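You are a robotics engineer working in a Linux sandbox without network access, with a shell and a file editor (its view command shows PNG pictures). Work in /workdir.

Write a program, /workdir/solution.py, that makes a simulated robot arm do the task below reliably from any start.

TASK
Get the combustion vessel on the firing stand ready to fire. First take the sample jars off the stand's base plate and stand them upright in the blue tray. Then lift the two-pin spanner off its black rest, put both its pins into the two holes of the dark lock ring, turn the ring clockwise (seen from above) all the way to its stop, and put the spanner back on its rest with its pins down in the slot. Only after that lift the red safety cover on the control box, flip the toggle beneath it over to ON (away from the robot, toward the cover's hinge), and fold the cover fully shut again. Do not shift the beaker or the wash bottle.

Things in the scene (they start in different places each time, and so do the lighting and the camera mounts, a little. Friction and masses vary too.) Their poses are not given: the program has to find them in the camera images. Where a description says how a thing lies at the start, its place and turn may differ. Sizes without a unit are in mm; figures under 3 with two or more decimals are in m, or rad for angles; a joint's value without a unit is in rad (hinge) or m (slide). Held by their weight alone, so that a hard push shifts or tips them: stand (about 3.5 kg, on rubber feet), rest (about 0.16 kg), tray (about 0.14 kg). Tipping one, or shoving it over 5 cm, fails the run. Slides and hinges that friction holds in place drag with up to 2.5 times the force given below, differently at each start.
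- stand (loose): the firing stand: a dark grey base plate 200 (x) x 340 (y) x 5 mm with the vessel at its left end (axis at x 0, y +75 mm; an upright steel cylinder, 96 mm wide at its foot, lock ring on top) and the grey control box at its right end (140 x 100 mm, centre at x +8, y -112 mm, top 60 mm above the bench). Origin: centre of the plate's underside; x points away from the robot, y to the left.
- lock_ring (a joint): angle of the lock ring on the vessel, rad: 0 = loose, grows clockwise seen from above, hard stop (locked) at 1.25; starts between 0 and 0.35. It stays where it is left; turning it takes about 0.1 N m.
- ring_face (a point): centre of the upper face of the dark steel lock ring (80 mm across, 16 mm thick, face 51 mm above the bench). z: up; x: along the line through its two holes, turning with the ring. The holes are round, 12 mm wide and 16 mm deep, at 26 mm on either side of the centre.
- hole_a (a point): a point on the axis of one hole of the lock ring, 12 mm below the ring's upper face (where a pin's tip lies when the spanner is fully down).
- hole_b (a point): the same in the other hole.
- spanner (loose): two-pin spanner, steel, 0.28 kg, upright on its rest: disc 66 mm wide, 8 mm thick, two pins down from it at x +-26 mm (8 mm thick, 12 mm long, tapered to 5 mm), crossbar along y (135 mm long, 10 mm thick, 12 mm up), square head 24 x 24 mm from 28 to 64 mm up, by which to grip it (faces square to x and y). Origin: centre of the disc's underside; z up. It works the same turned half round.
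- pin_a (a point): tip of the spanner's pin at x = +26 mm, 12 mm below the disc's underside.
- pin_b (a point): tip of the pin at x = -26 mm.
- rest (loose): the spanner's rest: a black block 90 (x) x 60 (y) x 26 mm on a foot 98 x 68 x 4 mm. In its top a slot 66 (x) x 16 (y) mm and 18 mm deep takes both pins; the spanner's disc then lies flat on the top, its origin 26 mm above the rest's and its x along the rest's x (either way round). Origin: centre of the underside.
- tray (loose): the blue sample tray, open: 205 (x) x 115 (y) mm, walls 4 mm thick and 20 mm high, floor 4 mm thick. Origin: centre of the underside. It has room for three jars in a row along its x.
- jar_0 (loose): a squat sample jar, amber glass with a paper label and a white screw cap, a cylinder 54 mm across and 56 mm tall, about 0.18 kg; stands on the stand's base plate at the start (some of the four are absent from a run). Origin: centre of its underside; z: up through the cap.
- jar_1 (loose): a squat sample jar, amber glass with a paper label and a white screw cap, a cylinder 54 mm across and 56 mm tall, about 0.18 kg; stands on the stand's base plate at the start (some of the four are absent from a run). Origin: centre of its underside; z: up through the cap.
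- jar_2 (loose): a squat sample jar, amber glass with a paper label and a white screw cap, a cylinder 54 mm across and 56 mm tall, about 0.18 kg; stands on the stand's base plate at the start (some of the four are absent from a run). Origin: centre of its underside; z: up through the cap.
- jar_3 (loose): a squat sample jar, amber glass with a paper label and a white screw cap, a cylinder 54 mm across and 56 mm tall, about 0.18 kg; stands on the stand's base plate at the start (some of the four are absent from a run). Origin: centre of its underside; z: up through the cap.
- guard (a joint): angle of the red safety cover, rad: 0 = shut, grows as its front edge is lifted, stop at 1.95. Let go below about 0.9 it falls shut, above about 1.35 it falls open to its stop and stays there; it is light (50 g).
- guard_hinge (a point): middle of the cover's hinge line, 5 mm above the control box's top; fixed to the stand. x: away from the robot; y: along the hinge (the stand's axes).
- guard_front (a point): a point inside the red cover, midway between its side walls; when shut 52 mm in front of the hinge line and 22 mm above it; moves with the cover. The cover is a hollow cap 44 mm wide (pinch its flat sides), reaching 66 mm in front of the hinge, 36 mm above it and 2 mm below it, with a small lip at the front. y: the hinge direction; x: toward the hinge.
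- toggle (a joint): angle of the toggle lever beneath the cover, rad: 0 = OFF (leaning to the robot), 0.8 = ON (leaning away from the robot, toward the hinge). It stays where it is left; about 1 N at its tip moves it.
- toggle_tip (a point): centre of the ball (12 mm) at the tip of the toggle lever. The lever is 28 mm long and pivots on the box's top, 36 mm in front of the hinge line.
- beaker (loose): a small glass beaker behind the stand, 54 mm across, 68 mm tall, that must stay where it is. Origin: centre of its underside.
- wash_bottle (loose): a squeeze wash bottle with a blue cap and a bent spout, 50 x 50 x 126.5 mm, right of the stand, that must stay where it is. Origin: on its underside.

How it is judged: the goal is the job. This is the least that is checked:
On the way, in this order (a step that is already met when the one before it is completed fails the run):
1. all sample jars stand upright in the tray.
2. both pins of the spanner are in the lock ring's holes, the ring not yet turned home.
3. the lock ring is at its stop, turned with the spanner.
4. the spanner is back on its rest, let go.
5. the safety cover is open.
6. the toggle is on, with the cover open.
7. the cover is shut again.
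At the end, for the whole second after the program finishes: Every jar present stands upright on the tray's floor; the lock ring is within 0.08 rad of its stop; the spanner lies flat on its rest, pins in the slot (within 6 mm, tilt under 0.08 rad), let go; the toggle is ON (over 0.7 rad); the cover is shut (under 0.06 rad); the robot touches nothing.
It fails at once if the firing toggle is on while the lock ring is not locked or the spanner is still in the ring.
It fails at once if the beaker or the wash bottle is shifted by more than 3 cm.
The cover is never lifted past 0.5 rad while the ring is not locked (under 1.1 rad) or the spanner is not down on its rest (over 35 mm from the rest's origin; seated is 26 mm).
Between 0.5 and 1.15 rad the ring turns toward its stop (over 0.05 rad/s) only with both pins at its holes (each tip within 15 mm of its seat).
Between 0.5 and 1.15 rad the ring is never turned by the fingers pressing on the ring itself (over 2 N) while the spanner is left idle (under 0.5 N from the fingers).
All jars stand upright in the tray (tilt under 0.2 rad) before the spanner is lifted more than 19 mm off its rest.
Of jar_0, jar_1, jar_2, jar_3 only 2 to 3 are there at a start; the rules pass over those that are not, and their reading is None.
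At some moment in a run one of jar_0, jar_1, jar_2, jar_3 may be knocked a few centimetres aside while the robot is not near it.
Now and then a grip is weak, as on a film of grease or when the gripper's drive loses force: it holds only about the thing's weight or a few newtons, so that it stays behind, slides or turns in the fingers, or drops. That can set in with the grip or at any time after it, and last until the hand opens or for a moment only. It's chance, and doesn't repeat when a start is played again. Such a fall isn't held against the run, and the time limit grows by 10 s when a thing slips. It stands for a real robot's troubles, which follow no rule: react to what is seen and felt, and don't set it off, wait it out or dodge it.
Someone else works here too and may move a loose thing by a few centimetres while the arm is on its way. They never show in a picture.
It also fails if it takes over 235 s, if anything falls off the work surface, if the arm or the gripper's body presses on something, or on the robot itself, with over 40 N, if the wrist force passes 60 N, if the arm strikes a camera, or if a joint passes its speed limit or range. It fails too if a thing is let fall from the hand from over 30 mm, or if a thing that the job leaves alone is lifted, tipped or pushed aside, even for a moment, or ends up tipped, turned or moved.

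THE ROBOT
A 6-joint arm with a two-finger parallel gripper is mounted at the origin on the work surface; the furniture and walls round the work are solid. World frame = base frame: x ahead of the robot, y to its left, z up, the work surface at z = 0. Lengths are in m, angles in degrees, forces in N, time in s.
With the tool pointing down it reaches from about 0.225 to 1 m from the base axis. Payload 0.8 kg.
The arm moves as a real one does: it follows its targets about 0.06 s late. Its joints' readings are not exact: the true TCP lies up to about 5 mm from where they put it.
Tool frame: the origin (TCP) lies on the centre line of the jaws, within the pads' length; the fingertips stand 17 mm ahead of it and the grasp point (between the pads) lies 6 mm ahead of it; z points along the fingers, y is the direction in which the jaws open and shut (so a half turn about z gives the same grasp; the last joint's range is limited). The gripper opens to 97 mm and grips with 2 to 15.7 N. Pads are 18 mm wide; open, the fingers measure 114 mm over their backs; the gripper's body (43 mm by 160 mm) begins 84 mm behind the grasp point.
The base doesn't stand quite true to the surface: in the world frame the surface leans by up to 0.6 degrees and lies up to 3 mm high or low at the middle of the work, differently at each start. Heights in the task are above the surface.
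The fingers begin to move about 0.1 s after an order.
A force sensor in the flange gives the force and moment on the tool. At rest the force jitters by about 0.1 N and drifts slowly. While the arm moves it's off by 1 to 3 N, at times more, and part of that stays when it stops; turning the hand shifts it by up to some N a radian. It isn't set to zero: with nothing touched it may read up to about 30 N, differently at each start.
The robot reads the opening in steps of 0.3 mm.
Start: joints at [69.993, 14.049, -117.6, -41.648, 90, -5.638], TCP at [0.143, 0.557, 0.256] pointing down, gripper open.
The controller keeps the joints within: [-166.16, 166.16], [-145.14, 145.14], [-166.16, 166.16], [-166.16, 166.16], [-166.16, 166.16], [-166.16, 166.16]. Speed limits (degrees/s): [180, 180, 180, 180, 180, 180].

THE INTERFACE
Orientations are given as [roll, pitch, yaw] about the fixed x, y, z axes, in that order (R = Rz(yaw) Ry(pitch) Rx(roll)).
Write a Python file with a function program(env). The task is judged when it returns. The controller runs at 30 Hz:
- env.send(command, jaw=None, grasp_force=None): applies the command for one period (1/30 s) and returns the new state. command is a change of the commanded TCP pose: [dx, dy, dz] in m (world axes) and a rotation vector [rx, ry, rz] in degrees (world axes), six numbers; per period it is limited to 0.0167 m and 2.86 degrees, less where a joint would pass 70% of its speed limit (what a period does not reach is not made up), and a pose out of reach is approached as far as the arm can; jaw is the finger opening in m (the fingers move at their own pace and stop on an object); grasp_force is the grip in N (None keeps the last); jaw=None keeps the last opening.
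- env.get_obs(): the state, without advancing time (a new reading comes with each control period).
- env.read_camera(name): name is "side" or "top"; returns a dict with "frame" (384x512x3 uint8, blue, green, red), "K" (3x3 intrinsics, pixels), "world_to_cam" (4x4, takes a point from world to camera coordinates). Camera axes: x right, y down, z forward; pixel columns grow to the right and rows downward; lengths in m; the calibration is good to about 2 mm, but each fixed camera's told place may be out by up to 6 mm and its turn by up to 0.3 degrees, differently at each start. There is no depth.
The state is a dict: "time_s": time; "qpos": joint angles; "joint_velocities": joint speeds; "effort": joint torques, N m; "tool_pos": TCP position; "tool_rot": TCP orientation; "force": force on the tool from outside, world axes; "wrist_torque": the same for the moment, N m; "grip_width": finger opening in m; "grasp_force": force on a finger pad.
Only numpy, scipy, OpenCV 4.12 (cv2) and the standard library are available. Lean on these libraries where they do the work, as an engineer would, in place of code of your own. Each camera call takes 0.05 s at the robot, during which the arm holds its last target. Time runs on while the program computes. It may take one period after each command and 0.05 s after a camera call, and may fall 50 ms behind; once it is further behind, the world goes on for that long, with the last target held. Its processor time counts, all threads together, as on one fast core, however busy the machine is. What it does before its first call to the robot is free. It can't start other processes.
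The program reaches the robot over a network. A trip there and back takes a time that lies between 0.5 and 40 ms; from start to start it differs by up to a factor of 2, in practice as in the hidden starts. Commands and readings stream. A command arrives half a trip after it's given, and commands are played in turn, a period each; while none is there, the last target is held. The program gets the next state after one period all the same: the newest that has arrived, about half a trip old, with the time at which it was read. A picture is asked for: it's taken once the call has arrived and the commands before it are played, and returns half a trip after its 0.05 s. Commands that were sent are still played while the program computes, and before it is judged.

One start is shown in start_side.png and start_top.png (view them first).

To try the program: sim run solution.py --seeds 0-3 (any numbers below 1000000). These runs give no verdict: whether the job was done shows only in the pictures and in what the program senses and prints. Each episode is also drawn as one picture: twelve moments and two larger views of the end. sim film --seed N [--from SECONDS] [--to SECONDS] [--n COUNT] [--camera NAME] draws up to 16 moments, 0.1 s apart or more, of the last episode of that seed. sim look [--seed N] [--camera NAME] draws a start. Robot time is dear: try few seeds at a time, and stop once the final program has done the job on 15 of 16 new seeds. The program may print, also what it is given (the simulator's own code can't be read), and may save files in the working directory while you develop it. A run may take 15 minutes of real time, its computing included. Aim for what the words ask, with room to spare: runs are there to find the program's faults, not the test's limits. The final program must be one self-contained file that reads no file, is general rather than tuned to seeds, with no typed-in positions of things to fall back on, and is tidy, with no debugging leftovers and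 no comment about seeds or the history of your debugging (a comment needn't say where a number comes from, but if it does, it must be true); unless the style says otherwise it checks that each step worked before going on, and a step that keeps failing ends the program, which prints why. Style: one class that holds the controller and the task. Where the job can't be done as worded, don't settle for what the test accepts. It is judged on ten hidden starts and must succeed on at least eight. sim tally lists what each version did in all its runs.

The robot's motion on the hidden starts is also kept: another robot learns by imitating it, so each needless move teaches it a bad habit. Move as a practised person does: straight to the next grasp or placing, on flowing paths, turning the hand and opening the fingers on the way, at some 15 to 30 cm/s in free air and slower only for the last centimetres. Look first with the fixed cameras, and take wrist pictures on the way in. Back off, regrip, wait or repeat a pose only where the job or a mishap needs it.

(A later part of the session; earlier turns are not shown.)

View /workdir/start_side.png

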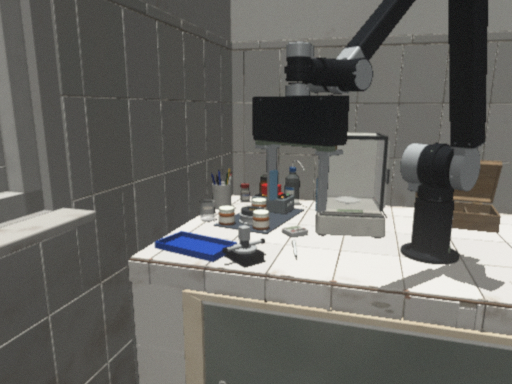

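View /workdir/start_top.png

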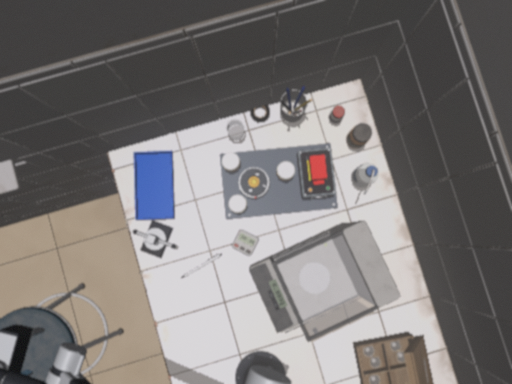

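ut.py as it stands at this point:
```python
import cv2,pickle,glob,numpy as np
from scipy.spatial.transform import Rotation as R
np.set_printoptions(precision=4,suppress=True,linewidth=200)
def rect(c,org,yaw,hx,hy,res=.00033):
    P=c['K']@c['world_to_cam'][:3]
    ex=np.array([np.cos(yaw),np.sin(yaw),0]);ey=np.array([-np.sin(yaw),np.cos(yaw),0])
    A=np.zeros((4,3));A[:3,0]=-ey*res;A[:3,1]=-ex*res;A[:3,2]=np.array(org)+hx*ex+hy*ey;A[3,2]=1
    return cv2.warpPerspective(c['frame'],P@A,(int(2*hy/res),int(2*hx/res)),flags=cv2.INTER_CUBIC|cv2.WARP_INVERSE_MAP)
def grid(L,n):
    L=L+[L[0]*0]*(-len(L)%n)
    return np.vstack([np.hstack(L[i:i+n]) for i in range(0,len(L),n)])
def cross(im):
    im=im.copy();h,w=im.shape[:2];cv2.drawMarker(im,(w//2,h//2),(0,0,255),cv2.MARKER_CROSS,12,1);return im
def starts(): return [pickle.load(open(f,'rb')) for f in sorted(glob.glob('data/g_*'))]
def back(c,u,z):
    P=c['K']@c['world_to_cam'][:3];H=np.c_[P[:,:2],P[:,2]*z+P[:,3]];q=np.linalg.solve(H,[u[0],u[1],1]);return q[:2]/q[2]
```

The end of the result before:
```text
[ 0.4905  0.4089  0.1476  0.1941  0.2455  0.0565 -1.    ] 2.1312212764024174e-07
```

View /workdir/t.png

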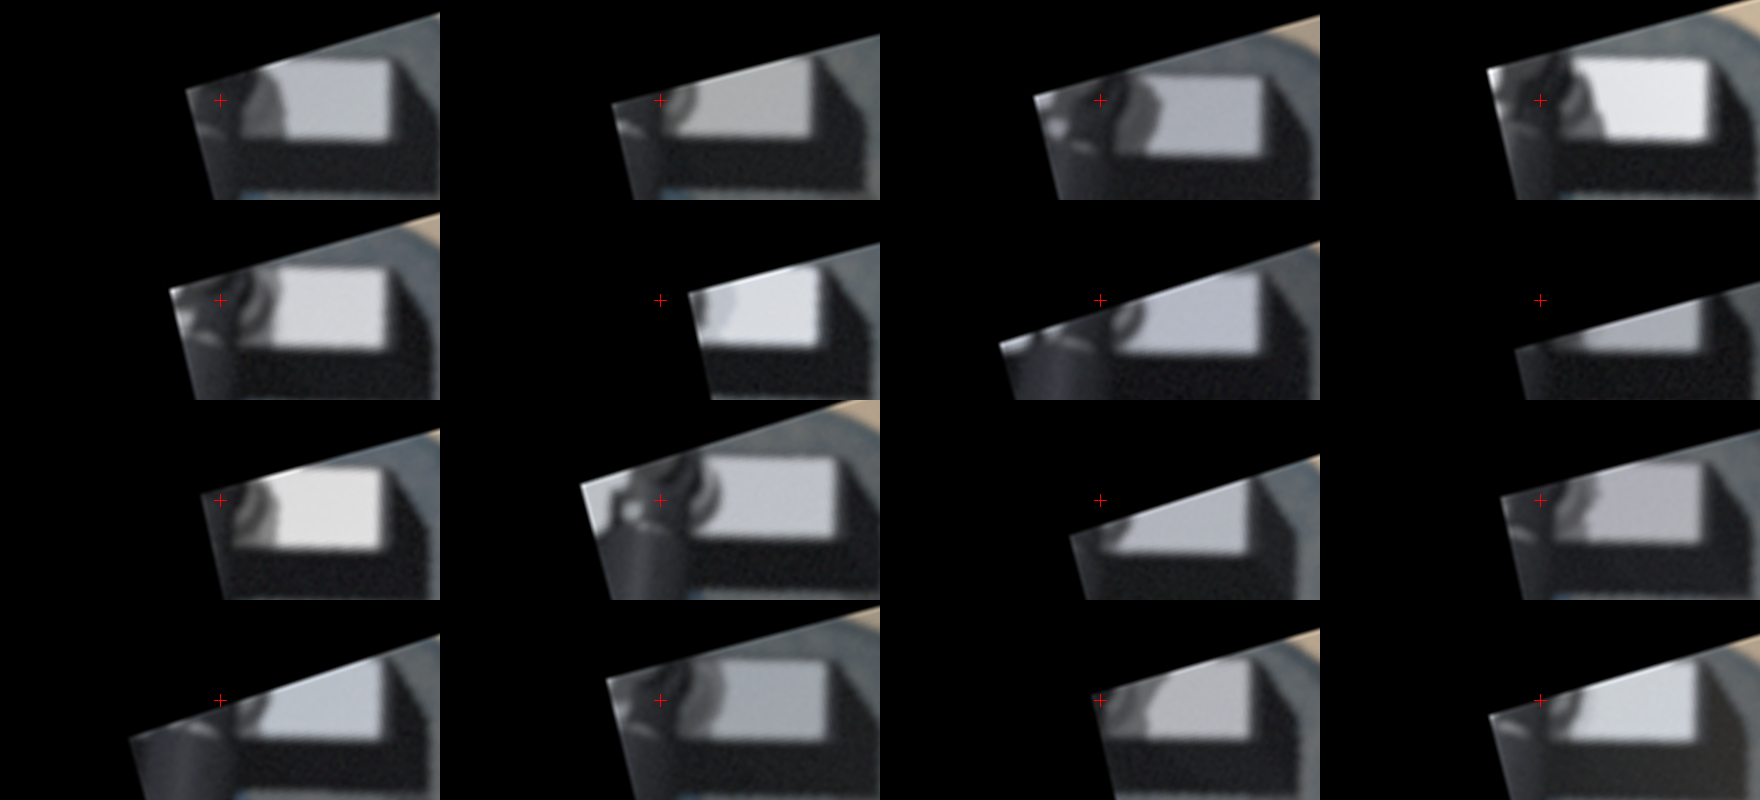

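```bash
cd /workdir; cat > vis.py <<'E'
import cv2, numpy as np
from types import SimpleNamespace
from scipy.spatial.transform import Rotation
GREY, WARM = 0, 1
def rot(a):
    c,s=np.cos(a),np.sin(a); return np.array([[c,-s],[s,c]])
def box_edges(size, heights, channel, sign, centre=(0,0), step=.005):
    rows=[]
    for axis in (0,1):
        half=size[1-axis]/2-.004
        for side in (-1,1):
            for t in np.linspace(-half,half,int(2*half/step)+1):
                p,n=np.zeros(2),np.zeros(2); p[axis],p[1-axis],n[axis]=side*size[axis]/2,t,side
                rows.append([*(p+centre),*n,*heights,channel,sign])
    return np.array(rows)
def round_edges(radius, heights, channel, sign, centre=(0,0), count=32):
    a=np.arange(count)*2*np.pi/count; n=np.c_[np.cos(a),np.sin(a)]
    return np.c_[radius*n+centre,n,np.tile([*heights,channel,sign],(count,1))]
def view(c):
    f=c['frame'].astype(np.float32)
    ch=[cv2.GaussianBlur(x,(0,0),.6) for x in (f.mean(2),f[...,2]-f[...,0])]
    return SimpleNamespace(P=c['K']@c['world_to_cam'][:3],eye=np.linalg.inv(c['world_to_cam'])[:3,3],ch=ch,frame=c['frame'],hidden=np.zeros(f.shape[:2],np.float32))
def project(v,p):
    u=p@v.P[:,:3].T+v.P[:,3]; return (u[...,:2]/u[...,2:]).astype(np.float32)
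def sample(im,uv): return cv2.remap(im,uv,None,cv2.INTER_CUBIC,borderMode=cv2.BORDER_REPLICATE)
def outline(v,m,pose):
    r=rot(pose[2]);xy=m[:,:2]@r.T+pose[:2];n=m[:,2:4]@r.T
    near=((v.eye[:2]-xy)*n).sum(1)>0
    return np.c_[xy,np.where(near,m[:,4],m[:,5])],n
def refine(v,m,pose,shoulder=False,reaches=(.008,.005,.004)):
    pose=np.array(pose,float)
    for reach in reaches:
        p,n=outline(v,m,pose); s=np.arange(-.012,.01201,.0005)
        uv=project(v,p[:,None]+s[None,:,None]*np.c_[n,0*n[:,0]][:,None])
        prof=np.where(m[:,6:7]==GREY,sample(v.ch[0],uv),sample(v.ch[1],uv))*m[:,7:8]
        from scipy.ndimage import gaussian_filter1d
        d=gaussian_filter1d(prof,1.5,order=1,axis=1)*2
        k=np.argmax(np.where(abs(s)<=reach,d,-1e3),1);i=np.arange(len(k))
        a,b,c=d[i,k-1],d[i,k],d[i,k+1]
        ok=(b>2.5)&(b>=a)&(b>=c)
        off=s[k]+.0005*np.clip((a-c)/np.minimum(2*(a-2*b+c),-1e-6),-1,1)
        if shoulder:
            inner=-prof[i,np.maximum(k-10,0)]
            above=(-prof>.8*inner[:,None])&(np.arange(len(s))<=k[:,None]+4)
            j=np.clip(len(s)-1-np.argmax(above[:,::-1],1),0,len(s)-2)
            off=s[j]+.0005*np.clip((-prof[i,j]-.8*inner)/np.maximum(prof[i,j+1]-prof[i,j],1e-3),0,1)
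            ok&=(inner>110)&(-prof[i,j+1]<.8*inner)
        seen=cv2.remap(v.hidden,uv,None,cv2.INTER_NEAREST)[:,24]==0
        ok&=seen
        r=p[:,:2]-pose[:2];J=np.c_[n,r[:,0]*n[:,1]-r[:,1]*n[:,0]]
        x=np.zeros(3)
        for scale in (.004,.002,.001,.001):
            w=ok/(1+((off-J@x)/scale)**2)
            x=np.linalg.solve(J.T@(J*w[:,None])+np.diag([.05,.05,1e-4]),J.T@(w*off))
        pose+=x
    res=off-J@x
    return pose,res,ok,seen
E
cat > a3.py <<'E'
from ut import *
from vis import *
plate=box_edges((.2,.34),(0,.005),GREY,1,step=.008)
brass=round_edges(.017,(.051,.051),WARM,-1,(0,.075))
ring=round_edges(.04,(.035,.051),GREY,1,(0,.075))
cover=box_edges((.07,.044),(.101,.101),WARM,-1,(.02,-.112));
rest=box_edges((.098,.068),(0,.004),GREY,1,step=.003);rest=rest[abs(rest[:,0])>.024]
disc=round_edges(.033,(.034,.034),GREY,-1,count=60);disc=disc[abs(disc[:,2])>.55]
knob=np.vstack([round_edges(.0065,(.038,.038),GREY,1,(0,y),16) for y in(-.061,.061)])
tray=box_edges((.205,.115),(0,.02),WARM,1)
out=[]
ry=[20,-8,3,-20,-4,-4,-28,-12,-17,-28,6,2,-22,-24,9,10]
poses=[]
for d,yy in zip(starts(),ry):
    c=d['top'][0];v=view(c);f=c['frame'].astype(int);b,g,r=f[...,0],f[...,1],f[...,2]
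    def blob(m,z,k=0):
        n,l,s,ce=cv2.connectedComponentsWithStats(m.astype(np.uint8));i=1+np.argsort(-s[1:,4])[k];return back(c,ce[i],z)
    cov=blob((r>1.8*g)&(r>100),.1);tr=blob(b>r+60,.01)
    m=(r>b+55)&(g>b+35);m[:,:150]=0;m[250:]=0;m=cv2.morphologyEx(m.astype(np.uint8),cv2.MORPH_OPEN,np.ones((4,4)))
    br=blob(m,.051);w=br-cov;yaw=np.arctan2(w[1],w[0])-np.pi/2-.08
    m=(f.max(2)<100).astype(np.uint8);m[:,200:]=0;m[:,:125]=0;m[:160]=0;m[280:]=0
    re=blob(cv2.morphologyEx(m,cv2.MORPH_CLOSE,np.ones((15,15))),.02)
    RR=(.01,.01,.008,.005,.004)
    S,res,ok,_=refine(v,plate,np.r_[br-rot(yaw)@[0,.075],yaw],reaches=RR)
    def rel(m,S):
        p,res,ok,_=refine(v,m,S);c=m[:,:2].mean(0);return np.r_[rot(-S[2])@(p[:2]+rot(p[2])@c-S[:2])-c,np.median(res[ok])]*1000,np.degrees(p[2]-S[2])
    T,rr,ok2,_=refine(v,rest,np.r_[re,np.radians(yy)],reaches=RR)
    print('%.1f %.1f'%(np.median(res[ok])*1e3,np.median(rr[ok2])*1e3),*[rel(m,S)[0].round(1) for m in (brass,ring,cover)],'|',rel(disc,T)[0].round(1),rel(knob,T)[0].round(1),rel(knob,T)[1].round(1))
    poses.append((S,T))
pickle.dump(poses,open('data/poses.pkl','wb'))
D=starts()
for z,n in ((.051,'t'),(.101,'s')):
    cv2.imwrite(n+'.png',np.mean([rect(d['top'][0],np.r_[S[:2],z],S[2],.12,.2,.00025) for d,(S,T) in zip(D,poses)],0))
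log,P=pickle.load(open('data/ex.pkl','rb'))
for h in (.15,.16,.17):
  for o,t,s in P[1:]:
    m=box_edges((.038,.150),(o['tool_pos'][2]+h,)*2,GREY,-1,step=.003);m=m[abs(m[:,1])>.04];y=np.radians(o['tool_rot'][2])
    p,res,ok,_=refine(view(t),m,np.r_[o['tool_pos'][:2],y-.027],True,RR)
    print(h,o['tool_pos'],np.degrees(y).round(),((p[:2]-o['tool_pos'][:2])*1e3).round(1),np.degrees(p[2]-y).round(1),ok.mean().round(2),(np.median(res[ok&(m[:,2]!=0)])*1e3).round(1),(np.median(res[ok&(m[:,2]==0)])*1e3).round(1))
E
python3 a3.py
```

View /workdir/s.png

```text
0.3 -1.2 [-0.1 -0.7 -0.3] [-0.4 -1.1 -1.2] [ 0.  -2.1 -0.5] | [ 0.2 11.3  0.2] [-7.6  1.1 -0.2] -0.2
-0.6 -1.5 [ 0.2 -0.8 -0.2] [-1.1 -0.6 -1.2] [ 0.3 -0.1  0.4] | [ 0.1 -2.2  0.3] [-0.9 -0.9 -0.6] -0.3
-0.1 -1.3 [-1.   0.  -0.7] [-0.8 -0.8 -1.8] [-2.  -1.2 -0.6] | [-1.2  0.2 -0.3] [-1.3 -0.6 -0.9] 0.0
0.1 -0.9 [-0.3  0.1 -0.1] [-0.5 -1.5 -0.8] [-0.8 -1.5 -0.4] | [ 0.5 -2.3  0.2] [ 0.5 -1.3 -1.5] -0.7
-0.6 -1.4 [-0.1 -1.4 -0.1] [-0.3 -1.2 -1.9] [-0.3 -1.6  0.1] | [ 0.5 -2.2 -0. ] [ 0.7 -0.7 -0.5] -0.2
-0.5 -1.4 [-0.2 -0.4 -0.4] [-0.5 -0.8 -1.6] [-1.  -0.8  0.1] | [ 1.  -2.6  0.1] [ 0.7 -1.2 -0.7] -0.8
0.7 -0.8 [-0.2  0.2 -0.4] [-0.8  0.2 -1.2] [-0.4 -0.6 -0.3] | [ 0.8 -0.4  0.1] [ 0.5  1.  -1. ] -0.3
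0.1 -1.3 [-0.6 -0.8 -0.2] [-1.1 -0.9 -1.5] [-2.2 -1.6  0.3] | [-0.2 -1.1 -0.2] [ 0.5 -0.2 -0.5] 1.8
-0.4 -1.5 [ 0.3 -0.3 -0.2] [-0.1 -0.8 -1.6] [-0.5 -1.  -0.3] | [ 0.7 17.8  0.7] [ 2.9  3.3 -0.3] 0.2
-0.2 -1.0 [ 0.  -0.7 -0.7] [-0.9 -0.8 -1. ] [-0.3 -1.1 -0.5] | [ 1.1 16.4  0.2] [-2.1  8.   0.4] -0.8
-0.6 -1.4 [-0.2 -0.1 -0.7] [-0.9 -0.3 -1.6] [-0.2 -0.2 -0.2] | [-0.  -1.9  0.2] [ 0.4 -1.4 -1.1] -0.0
-0.2 -1.0 [-0.2 -1.3 -0.4] [-0.7 -1.3 -1.3] [-0.1 -1.4  0. ] | [-1.  -1.8 -0.3] [-0.7 -1.  -0.5] 1.1
-0.1 -1.3 [-0.7 -0.8 -0.4] [-1.  -0.5 -1.8] [-2.  -0.1  0.5] | [ 0.7  4.5 -0.4] [0.5 2.8 0.9] 0.5
0.3 -0.3 [-0.3 -0.4 -0.7] [-0.2 -0.7 -1.2] [-1.2 -0.5 -0.1] | [ 0.9 12.1  0.1] [ 1.  12.9  0.1] -1.1
-0.2 -0.5 [-1.1 -0.2  0.1] [ 0.9  0.5 -1.2] [-0.9  0.4  0.4] | [-0.5 -1.8  0.5] [-0.9 -0.2 -1. ] 0.3
-0.1 -0.5 [-0.2 -1.  -0.4] [-0.6 -0.6 -1.5] [-1.5 -1.4 -0.3] | [-4.5 -1.3  1.7] [ 2.2 -3.6  0.7] 3.7
0.15 [0.3005 0.4005 0.2213] 60.0 [6.3 1.4] -1.1 0.97 0.2 -1.1
0.15 [0.4498 0.3004 0.1607] 0.0 [ 5.9 -0.5] -1.1 0.98 0.7 -1.1
0.15 [0.6003 0.3004 0.1606] 81.0 [ 6.2 -1.7] -1.5 0.71 -0.1 -0.6
0.15 [0.5505 0.1503 0.1607] -0.0 [ 4.9 -2. ] -1.3 0.71 0.0 -1.1
0.15 [0.6001 0.03   0.1407] -0.0 [ 3.9 -2.9] -1.2 0.83 -0.1 -1.1
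0.15 [0.6005 0.0304 0.141 ] 70.0 [ 3.  -2.5] -1.2 0.53 0.0 -0.4
0.15 [0.6006 0.0304 0.141 ] 25.0 [ 3.7 -3.2] -1.2 0.68 0.0 -1.3
0.15 [ 0.6    -0.1496  0.1606] -20.0 [ 2.3 -3.5] -1.1 0.73 0.1 -1.3
0.16 [0.3005 0.4005 0.2213] 60.0 [ 7.4 -2.1] -1.1 0.97 0.0 -1.8
0.16 [0.4498 0.3004 0.1607] 0.0 [ 5.8 -2.9] -1.1 1.0 0.6 -1.7
0.16 [0.6003 0.3004 0.1606] 81.0 [5.9 0.3] -6.2 0.77 -0.5 -1.6
0.16 [0.5505 0.1503 0.1607] -0.0 [ 4.1 -3.2] -1.2 0.73 -0.0 -1.7
0.16 [0.6001 0.03   0.1407] -0.0 [ 2.7 -3. ] -1.3 0.83 -0.2 -1.8
0.16 [0.6005 0.0304 0.141 ] 70.0 [ 1.1 -2.5] -1.0 0.53 -0.1 -0.3
0.16 [0.6006 0.0304 0.141 ] 25.0 [ 2.4 -3. ] -1.2 0.68 -0.0 -1.9
0.16 [ 0.6    -0.1496  0.1606] -20.0 [ 1.3 -1.9] -1.1 0.73 -0.0 -1.8
0.17 [0.3005 0.4005 0.2213] 60.0 [ 7.1 -4.7] -1.1 0.98 -0.2 -2.4
0.17 [0.4498 0.3004 0.1607] 0.0 [ 5.7 -3.8] -1.0 0.97 0.4 -2.4
0.17 [0.6003 0.3004 0.1606] 81.0 [ 3.7 -1.9] -6.4 0.8 -0.5 -1.8
0.17 [0.5505 0.1503 0.1607] -0.0 [ 3.3 -2.8] -1.2 0.73 -0.1 -2.3
0.17 [0.6001 0.03   0.1407] -0.0 [ 1.5 -1.6] -1.4 0.83 -0.4 -2.3
0.17 [0.6005 0.0304 0.141 ] 70.0 [-1.  -2.5] -0.8 0.5 0.0 -0.2
0.17 [0.6006 0.0304 0.141 ] 25.0 [ 0.4 -1.3] -1.2 0.61 -0.0 -0.3
0.17 [ 0.6    -0.1496  0.1606] -20.0 [0.7 1.2] -1.2 0.68 -0.1 -0.3
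[ WARN:0@4.139] global loadsave.cpp:1063 imwrite_ Unsupported depth image for selected encoder is fallbacked to CV_8U.
```

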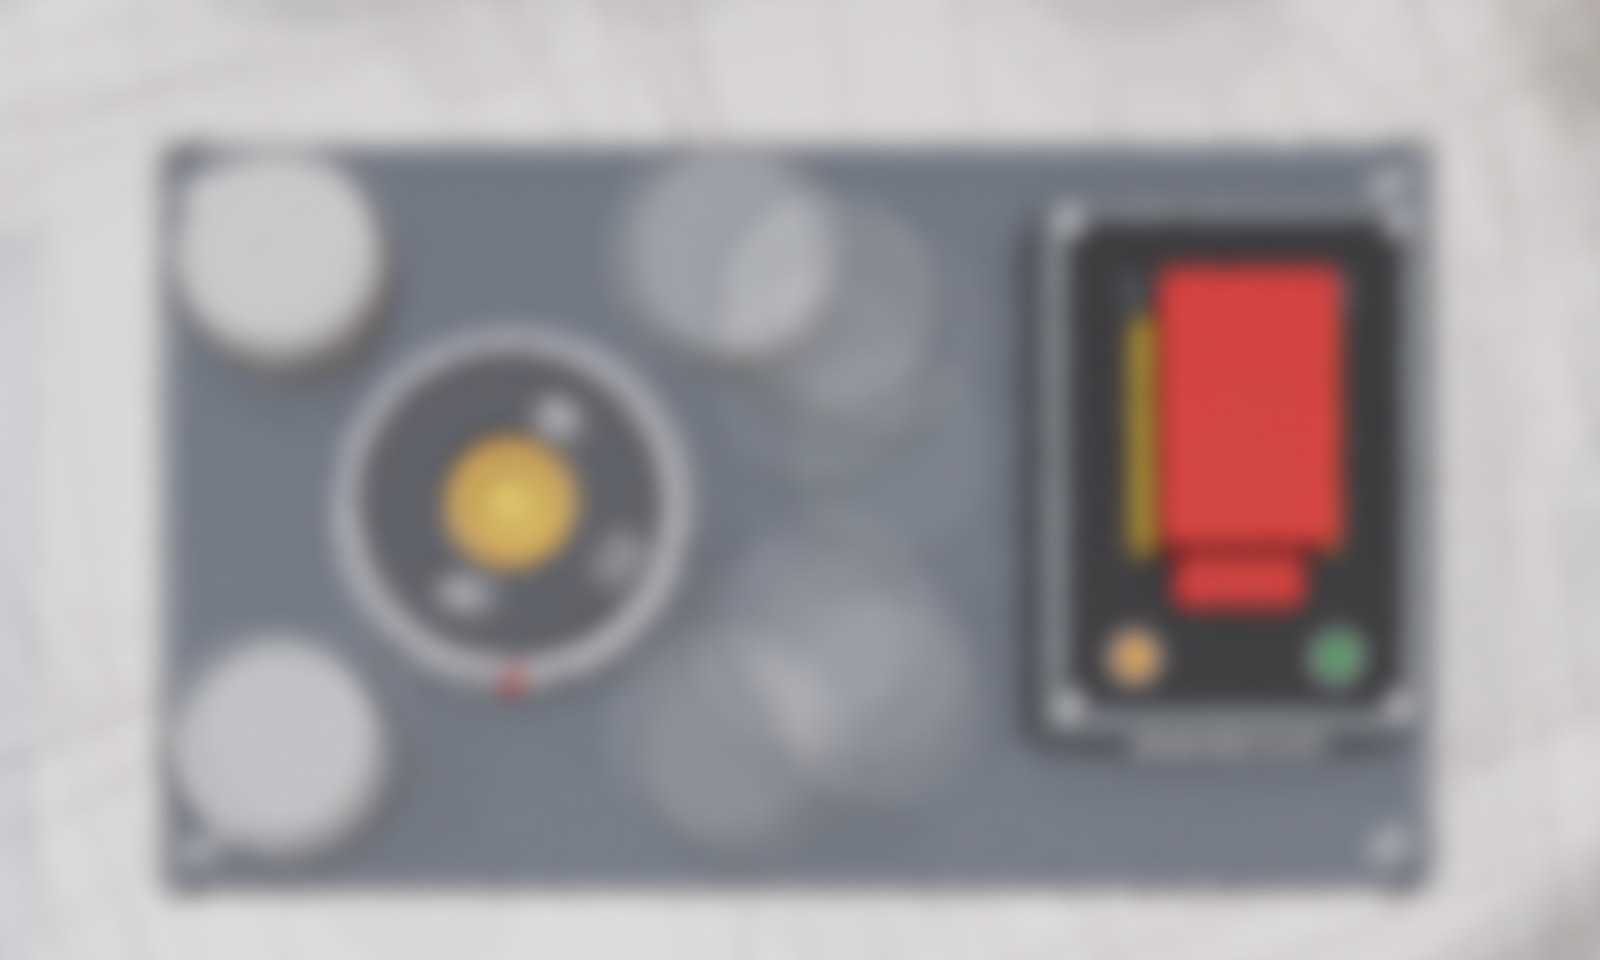

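```bash
cd /workdir; cat > a4.py <<'E'
from ut import *
d=starts()[0];log,P=pickle.load(open('data/ex.pkl','rb'))
t=d['top'][0]['frame'];s=P[3][2]['frame']
def z(im,x0,y0,w,h,k):
    a=cv2.resize(im[y0:y0+h,x0:x0+w],None,fx=k,fy=k,interpolation=cv2.INTER_CUBIC)
    for x in range(x0,x0+w,20): cv2.putText(a,str(x),(int((x-x0+.5)*k),12),0,.45,(0,0,255));cv2.line(a,(int((x-x0+.5)*k),0),(int((x-x0+.5)*k),h*k),(0,200,0))
    for y in range(y0,y0+h,20): cv2.putText(a,str(y),(0,int((y-y0+.5)*k)),0,.45,(0,0,255));cv2.line(a,(0,int((y-y0+.5)*k)),(w*k,int((y-y0+.5)*k)),(0,200,0))
    return a
cv2.imwrite('t.png',z(t,100,80,340,290,5));cv2.imwrite('s.png',z(s,180,110,240,150,7))
E
python3 a4.py
```

View /workdir/t.png

View /workdir/s.png

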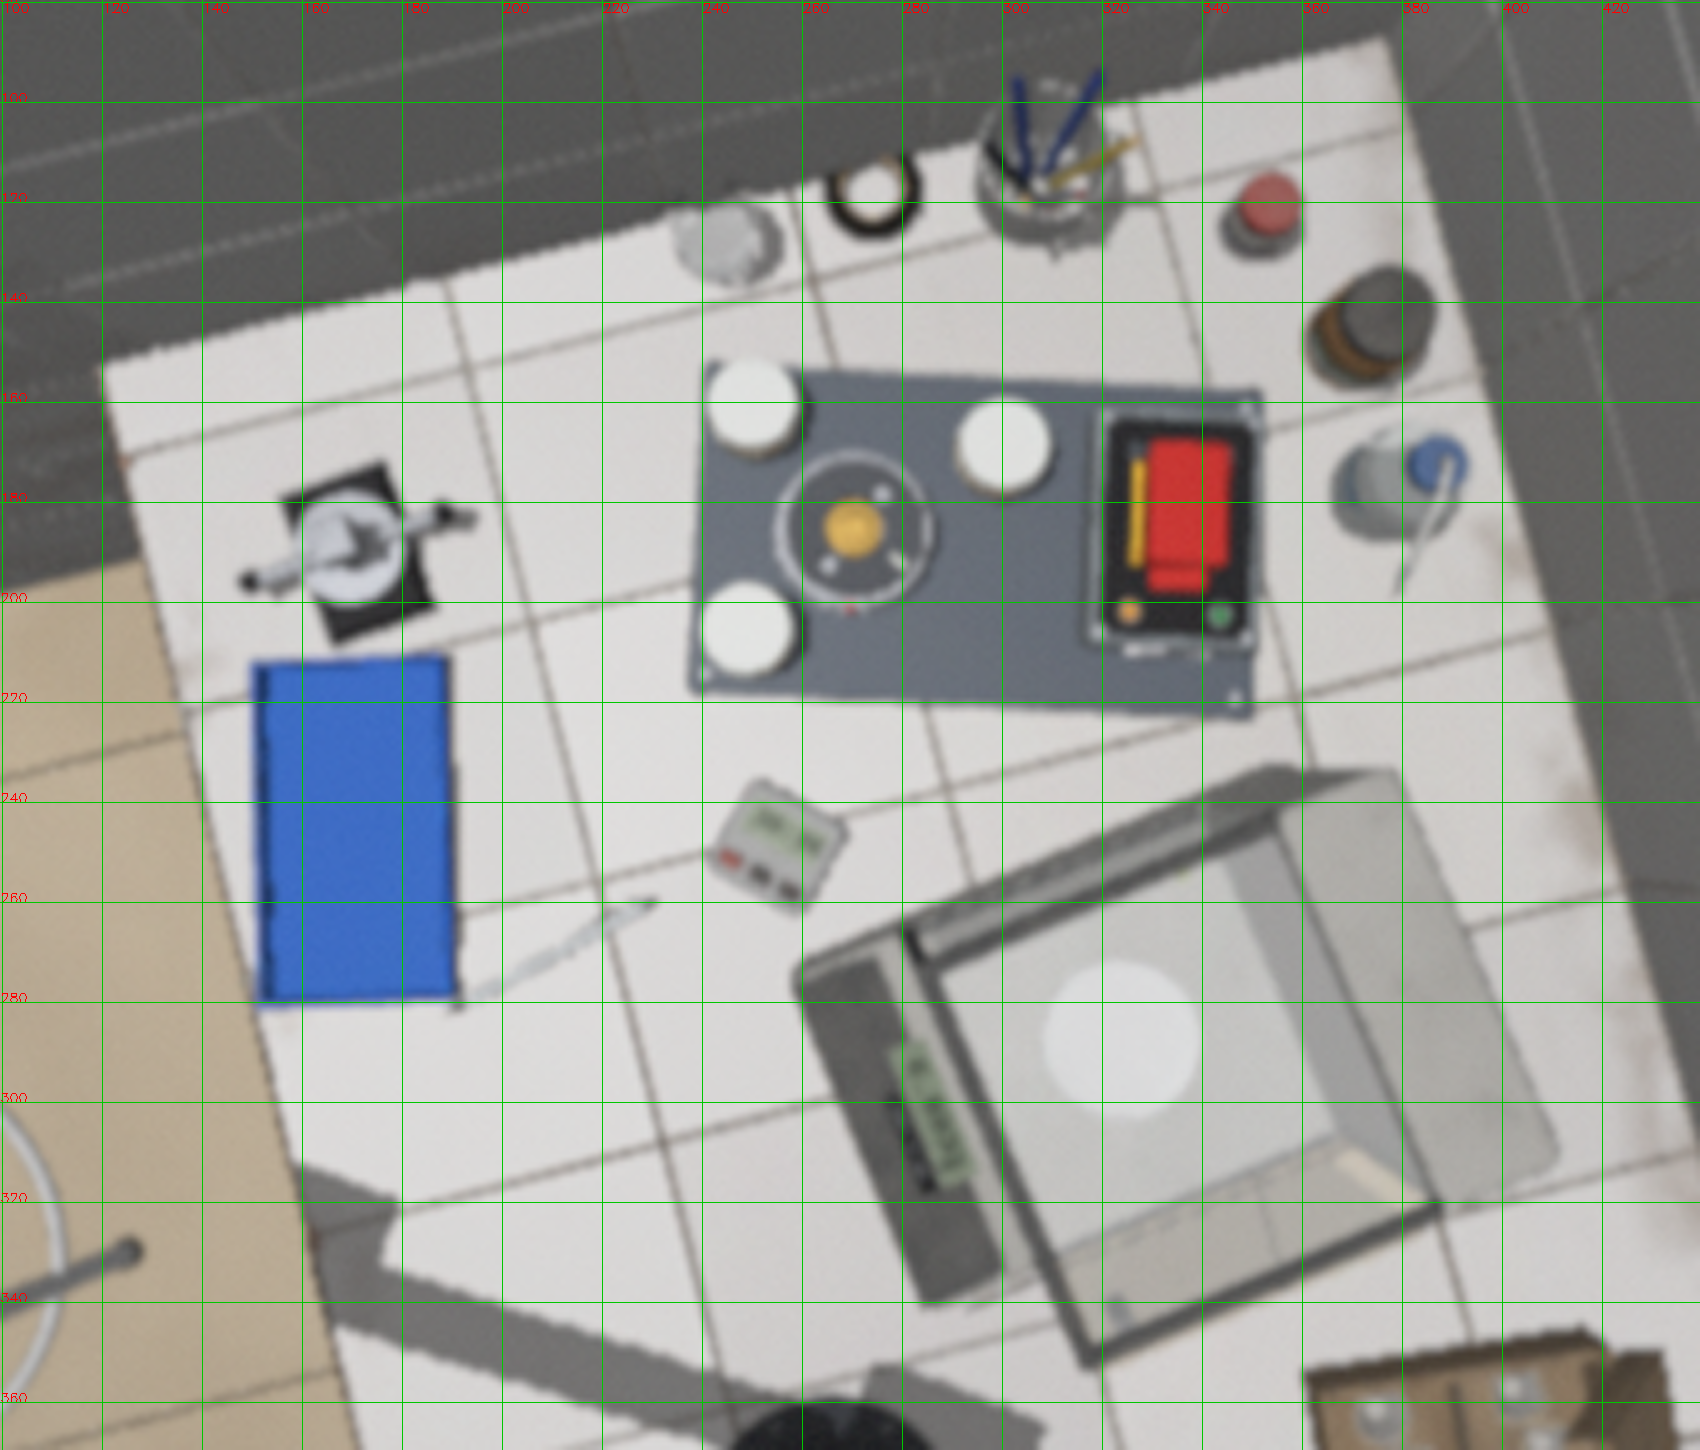

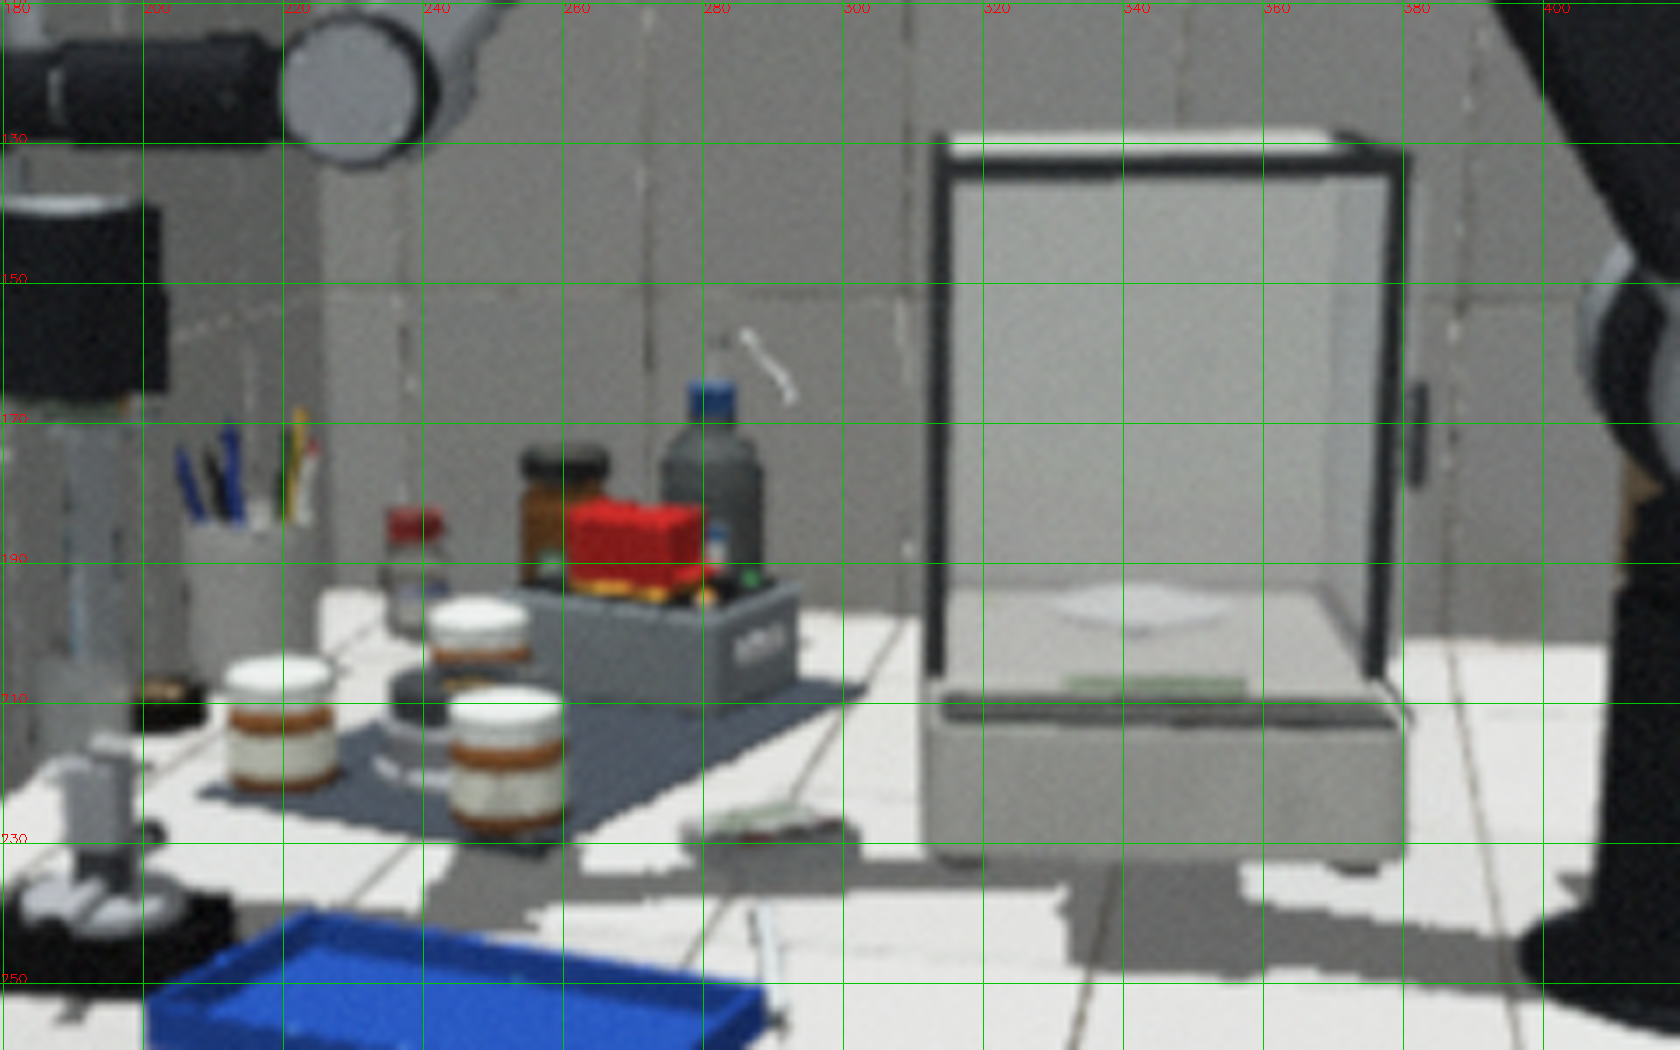

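```bash
cd /workdir; cat > a5.py <<'E'
from ut import *
from vis import view,project
d=starts()[0];log,P=pickle.load(open('data/ex.pkl','rb'))
t=d['top'][0];s=d['side'][0]
def tri(a,b):
    X=cv2.triangulatePoints(view(t).P,view(s).P,np.array(a,float),np.array(b,float));X=(X[:3]/X[3]).ravel();return X,project(view(s),X)
print('bal front',tri((285,274),(312.5,131.5)),tri((317,353),(381,131.5)))
print('bal back',tri((378,234),(313,128.5)),tri((411,310),(370,128.5)))
print('pen',tri((319,94),(212.5,170)),tri((326,108),(222,168)),'spout',tri((379,198),(292.5,167)),tri((389,171),(284,156)),'cap',tri((387,172),(281,164.5)))
print('wall',back(t,(120,153),0),back(t,(376,87),0),'left edge',back(t,(170,370),0), 'cup',back(t,(309,117),0),back(t,(377,142),.11))
L=[]
for o,tt,_ in P[7:9]:
    q=np.radians(o['qpos']);u=np.array([np.cos(q[0]),np.sin(q[0]),0]);n=np.array([-u[1],u[0],0])
    w=o['tool_pos']+[0,0,.194]-.1476*u
    L.append(cross(rect(tt,w,q[0],.2,.2,.0005)))
cv2.imwrite('t.png',np.hstack(L))
for S,T in pickle.load(open('data/poses.pkl','rb')): print(S[:2],np.degrees(S[2]).round(1))
E
python3 a5.py
```

View /workdir/t.png

```text
bal front (array([ 0.3511, -0.042 ,  0.3034]), array([313.5412, 131.4174], dtype=float32)) (array([ 0.165 , -0.1181,  0.3015]), array([380.7367, 131.5554], dtype=float32))
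bal back (array([ 0.4453, -0.2661,  0.2956]), array([313.3593, 128.4723], dtype=float32)) (array([ 0.2617, -0.3436,  0.2929]), array([368.7726, 128.7246], dtype=float32))
pen (array([ 0.8313, -0.1456,  0.1325]), array([211.5811, 169.8864], dtype=float32)) (array([ 0.7916, -0.1625,  0.1403]), array([222.03  , 168.0031], dtype=float32)) spout (array([ 0.5444, -0.3047,  0.1396]), array([293.4615, 166.9655], dtype=float32)) (array([ 0.607 , -0.3271,  0.1773]), array([281.9758, 156.0083], dtype=float32)) cap (array([ 0.6131, -0.3284,  0.1416]), array([280.8469, 164.5013], dtype=float32))
wall [0.6874 0.4478] [ 0.8933 -0.3334] left edge [0.0427 0.2846] cup [ 0.7995 -0.1276] [ 0.7023 -0.3092]
[ 0.5822 -0.0837] -2.8
[ 0.5612 -0.0063] -12.0
[ 0.6012 -0.044 ] 11.4
[ 0.5985 -0.0217] 3.3
[0.5651 0.0032] -16.3
[ 0.5604 -0.005 ] -16.6
[ 0.5802 -0.0187] -2.5
[0.5911 0.0395] 6.1
[ 0.6174 -0.0443] 5.9
[ 0.6086 -0.0317] 5.9
[ 0.5812 -0.0747] -3.3
[ 0.58   -0.0141] -6.7
[ 0.5625 -0.0337] -13.1
[ 0.5676 -0.0416] -9.2
[0.5793 0.0086] 7.6
[ 0.5933 -0.0761] 1.4
```

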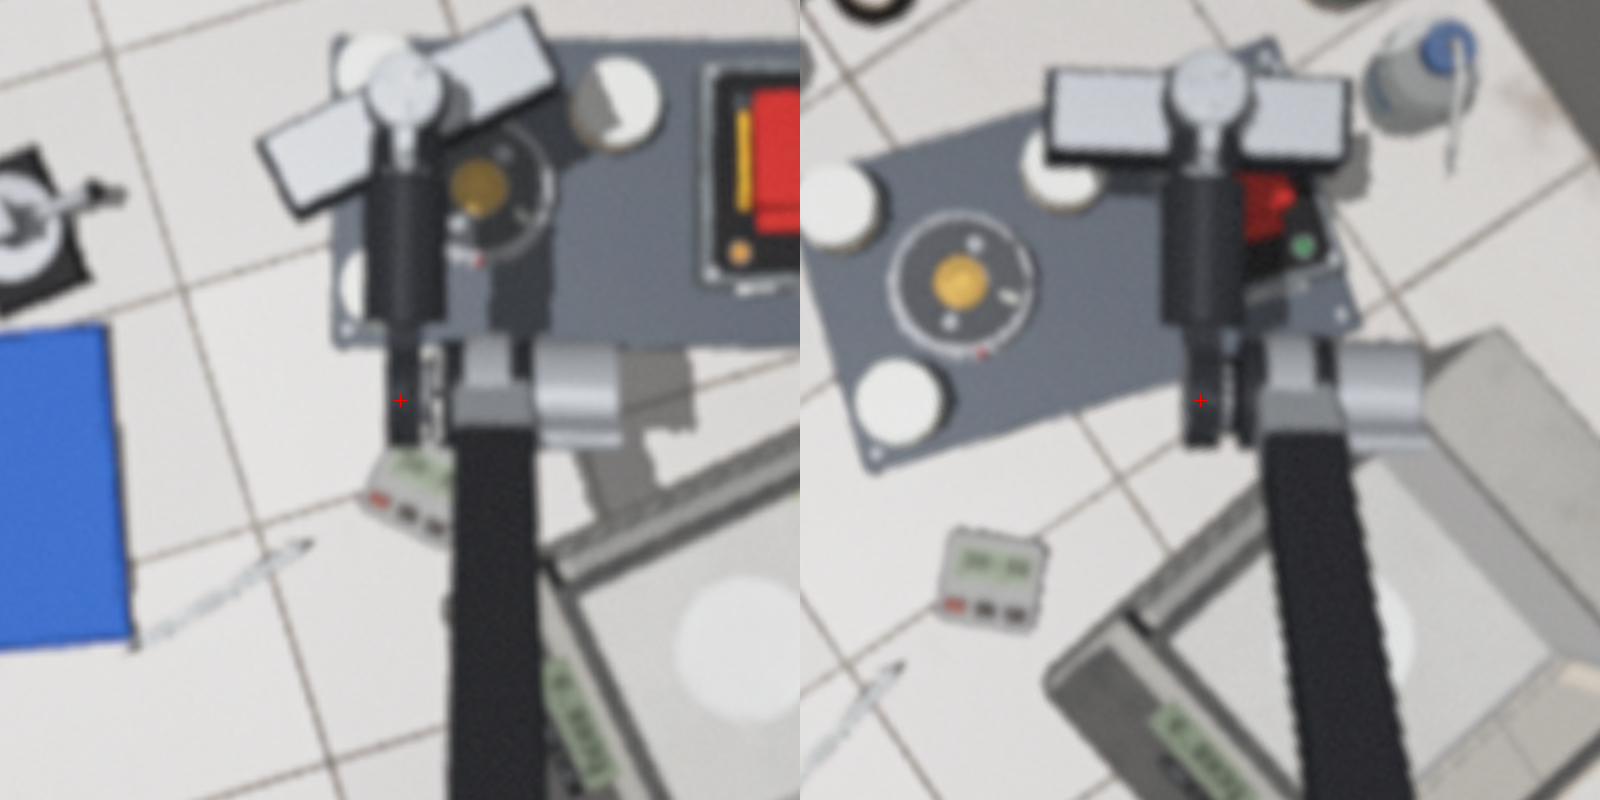

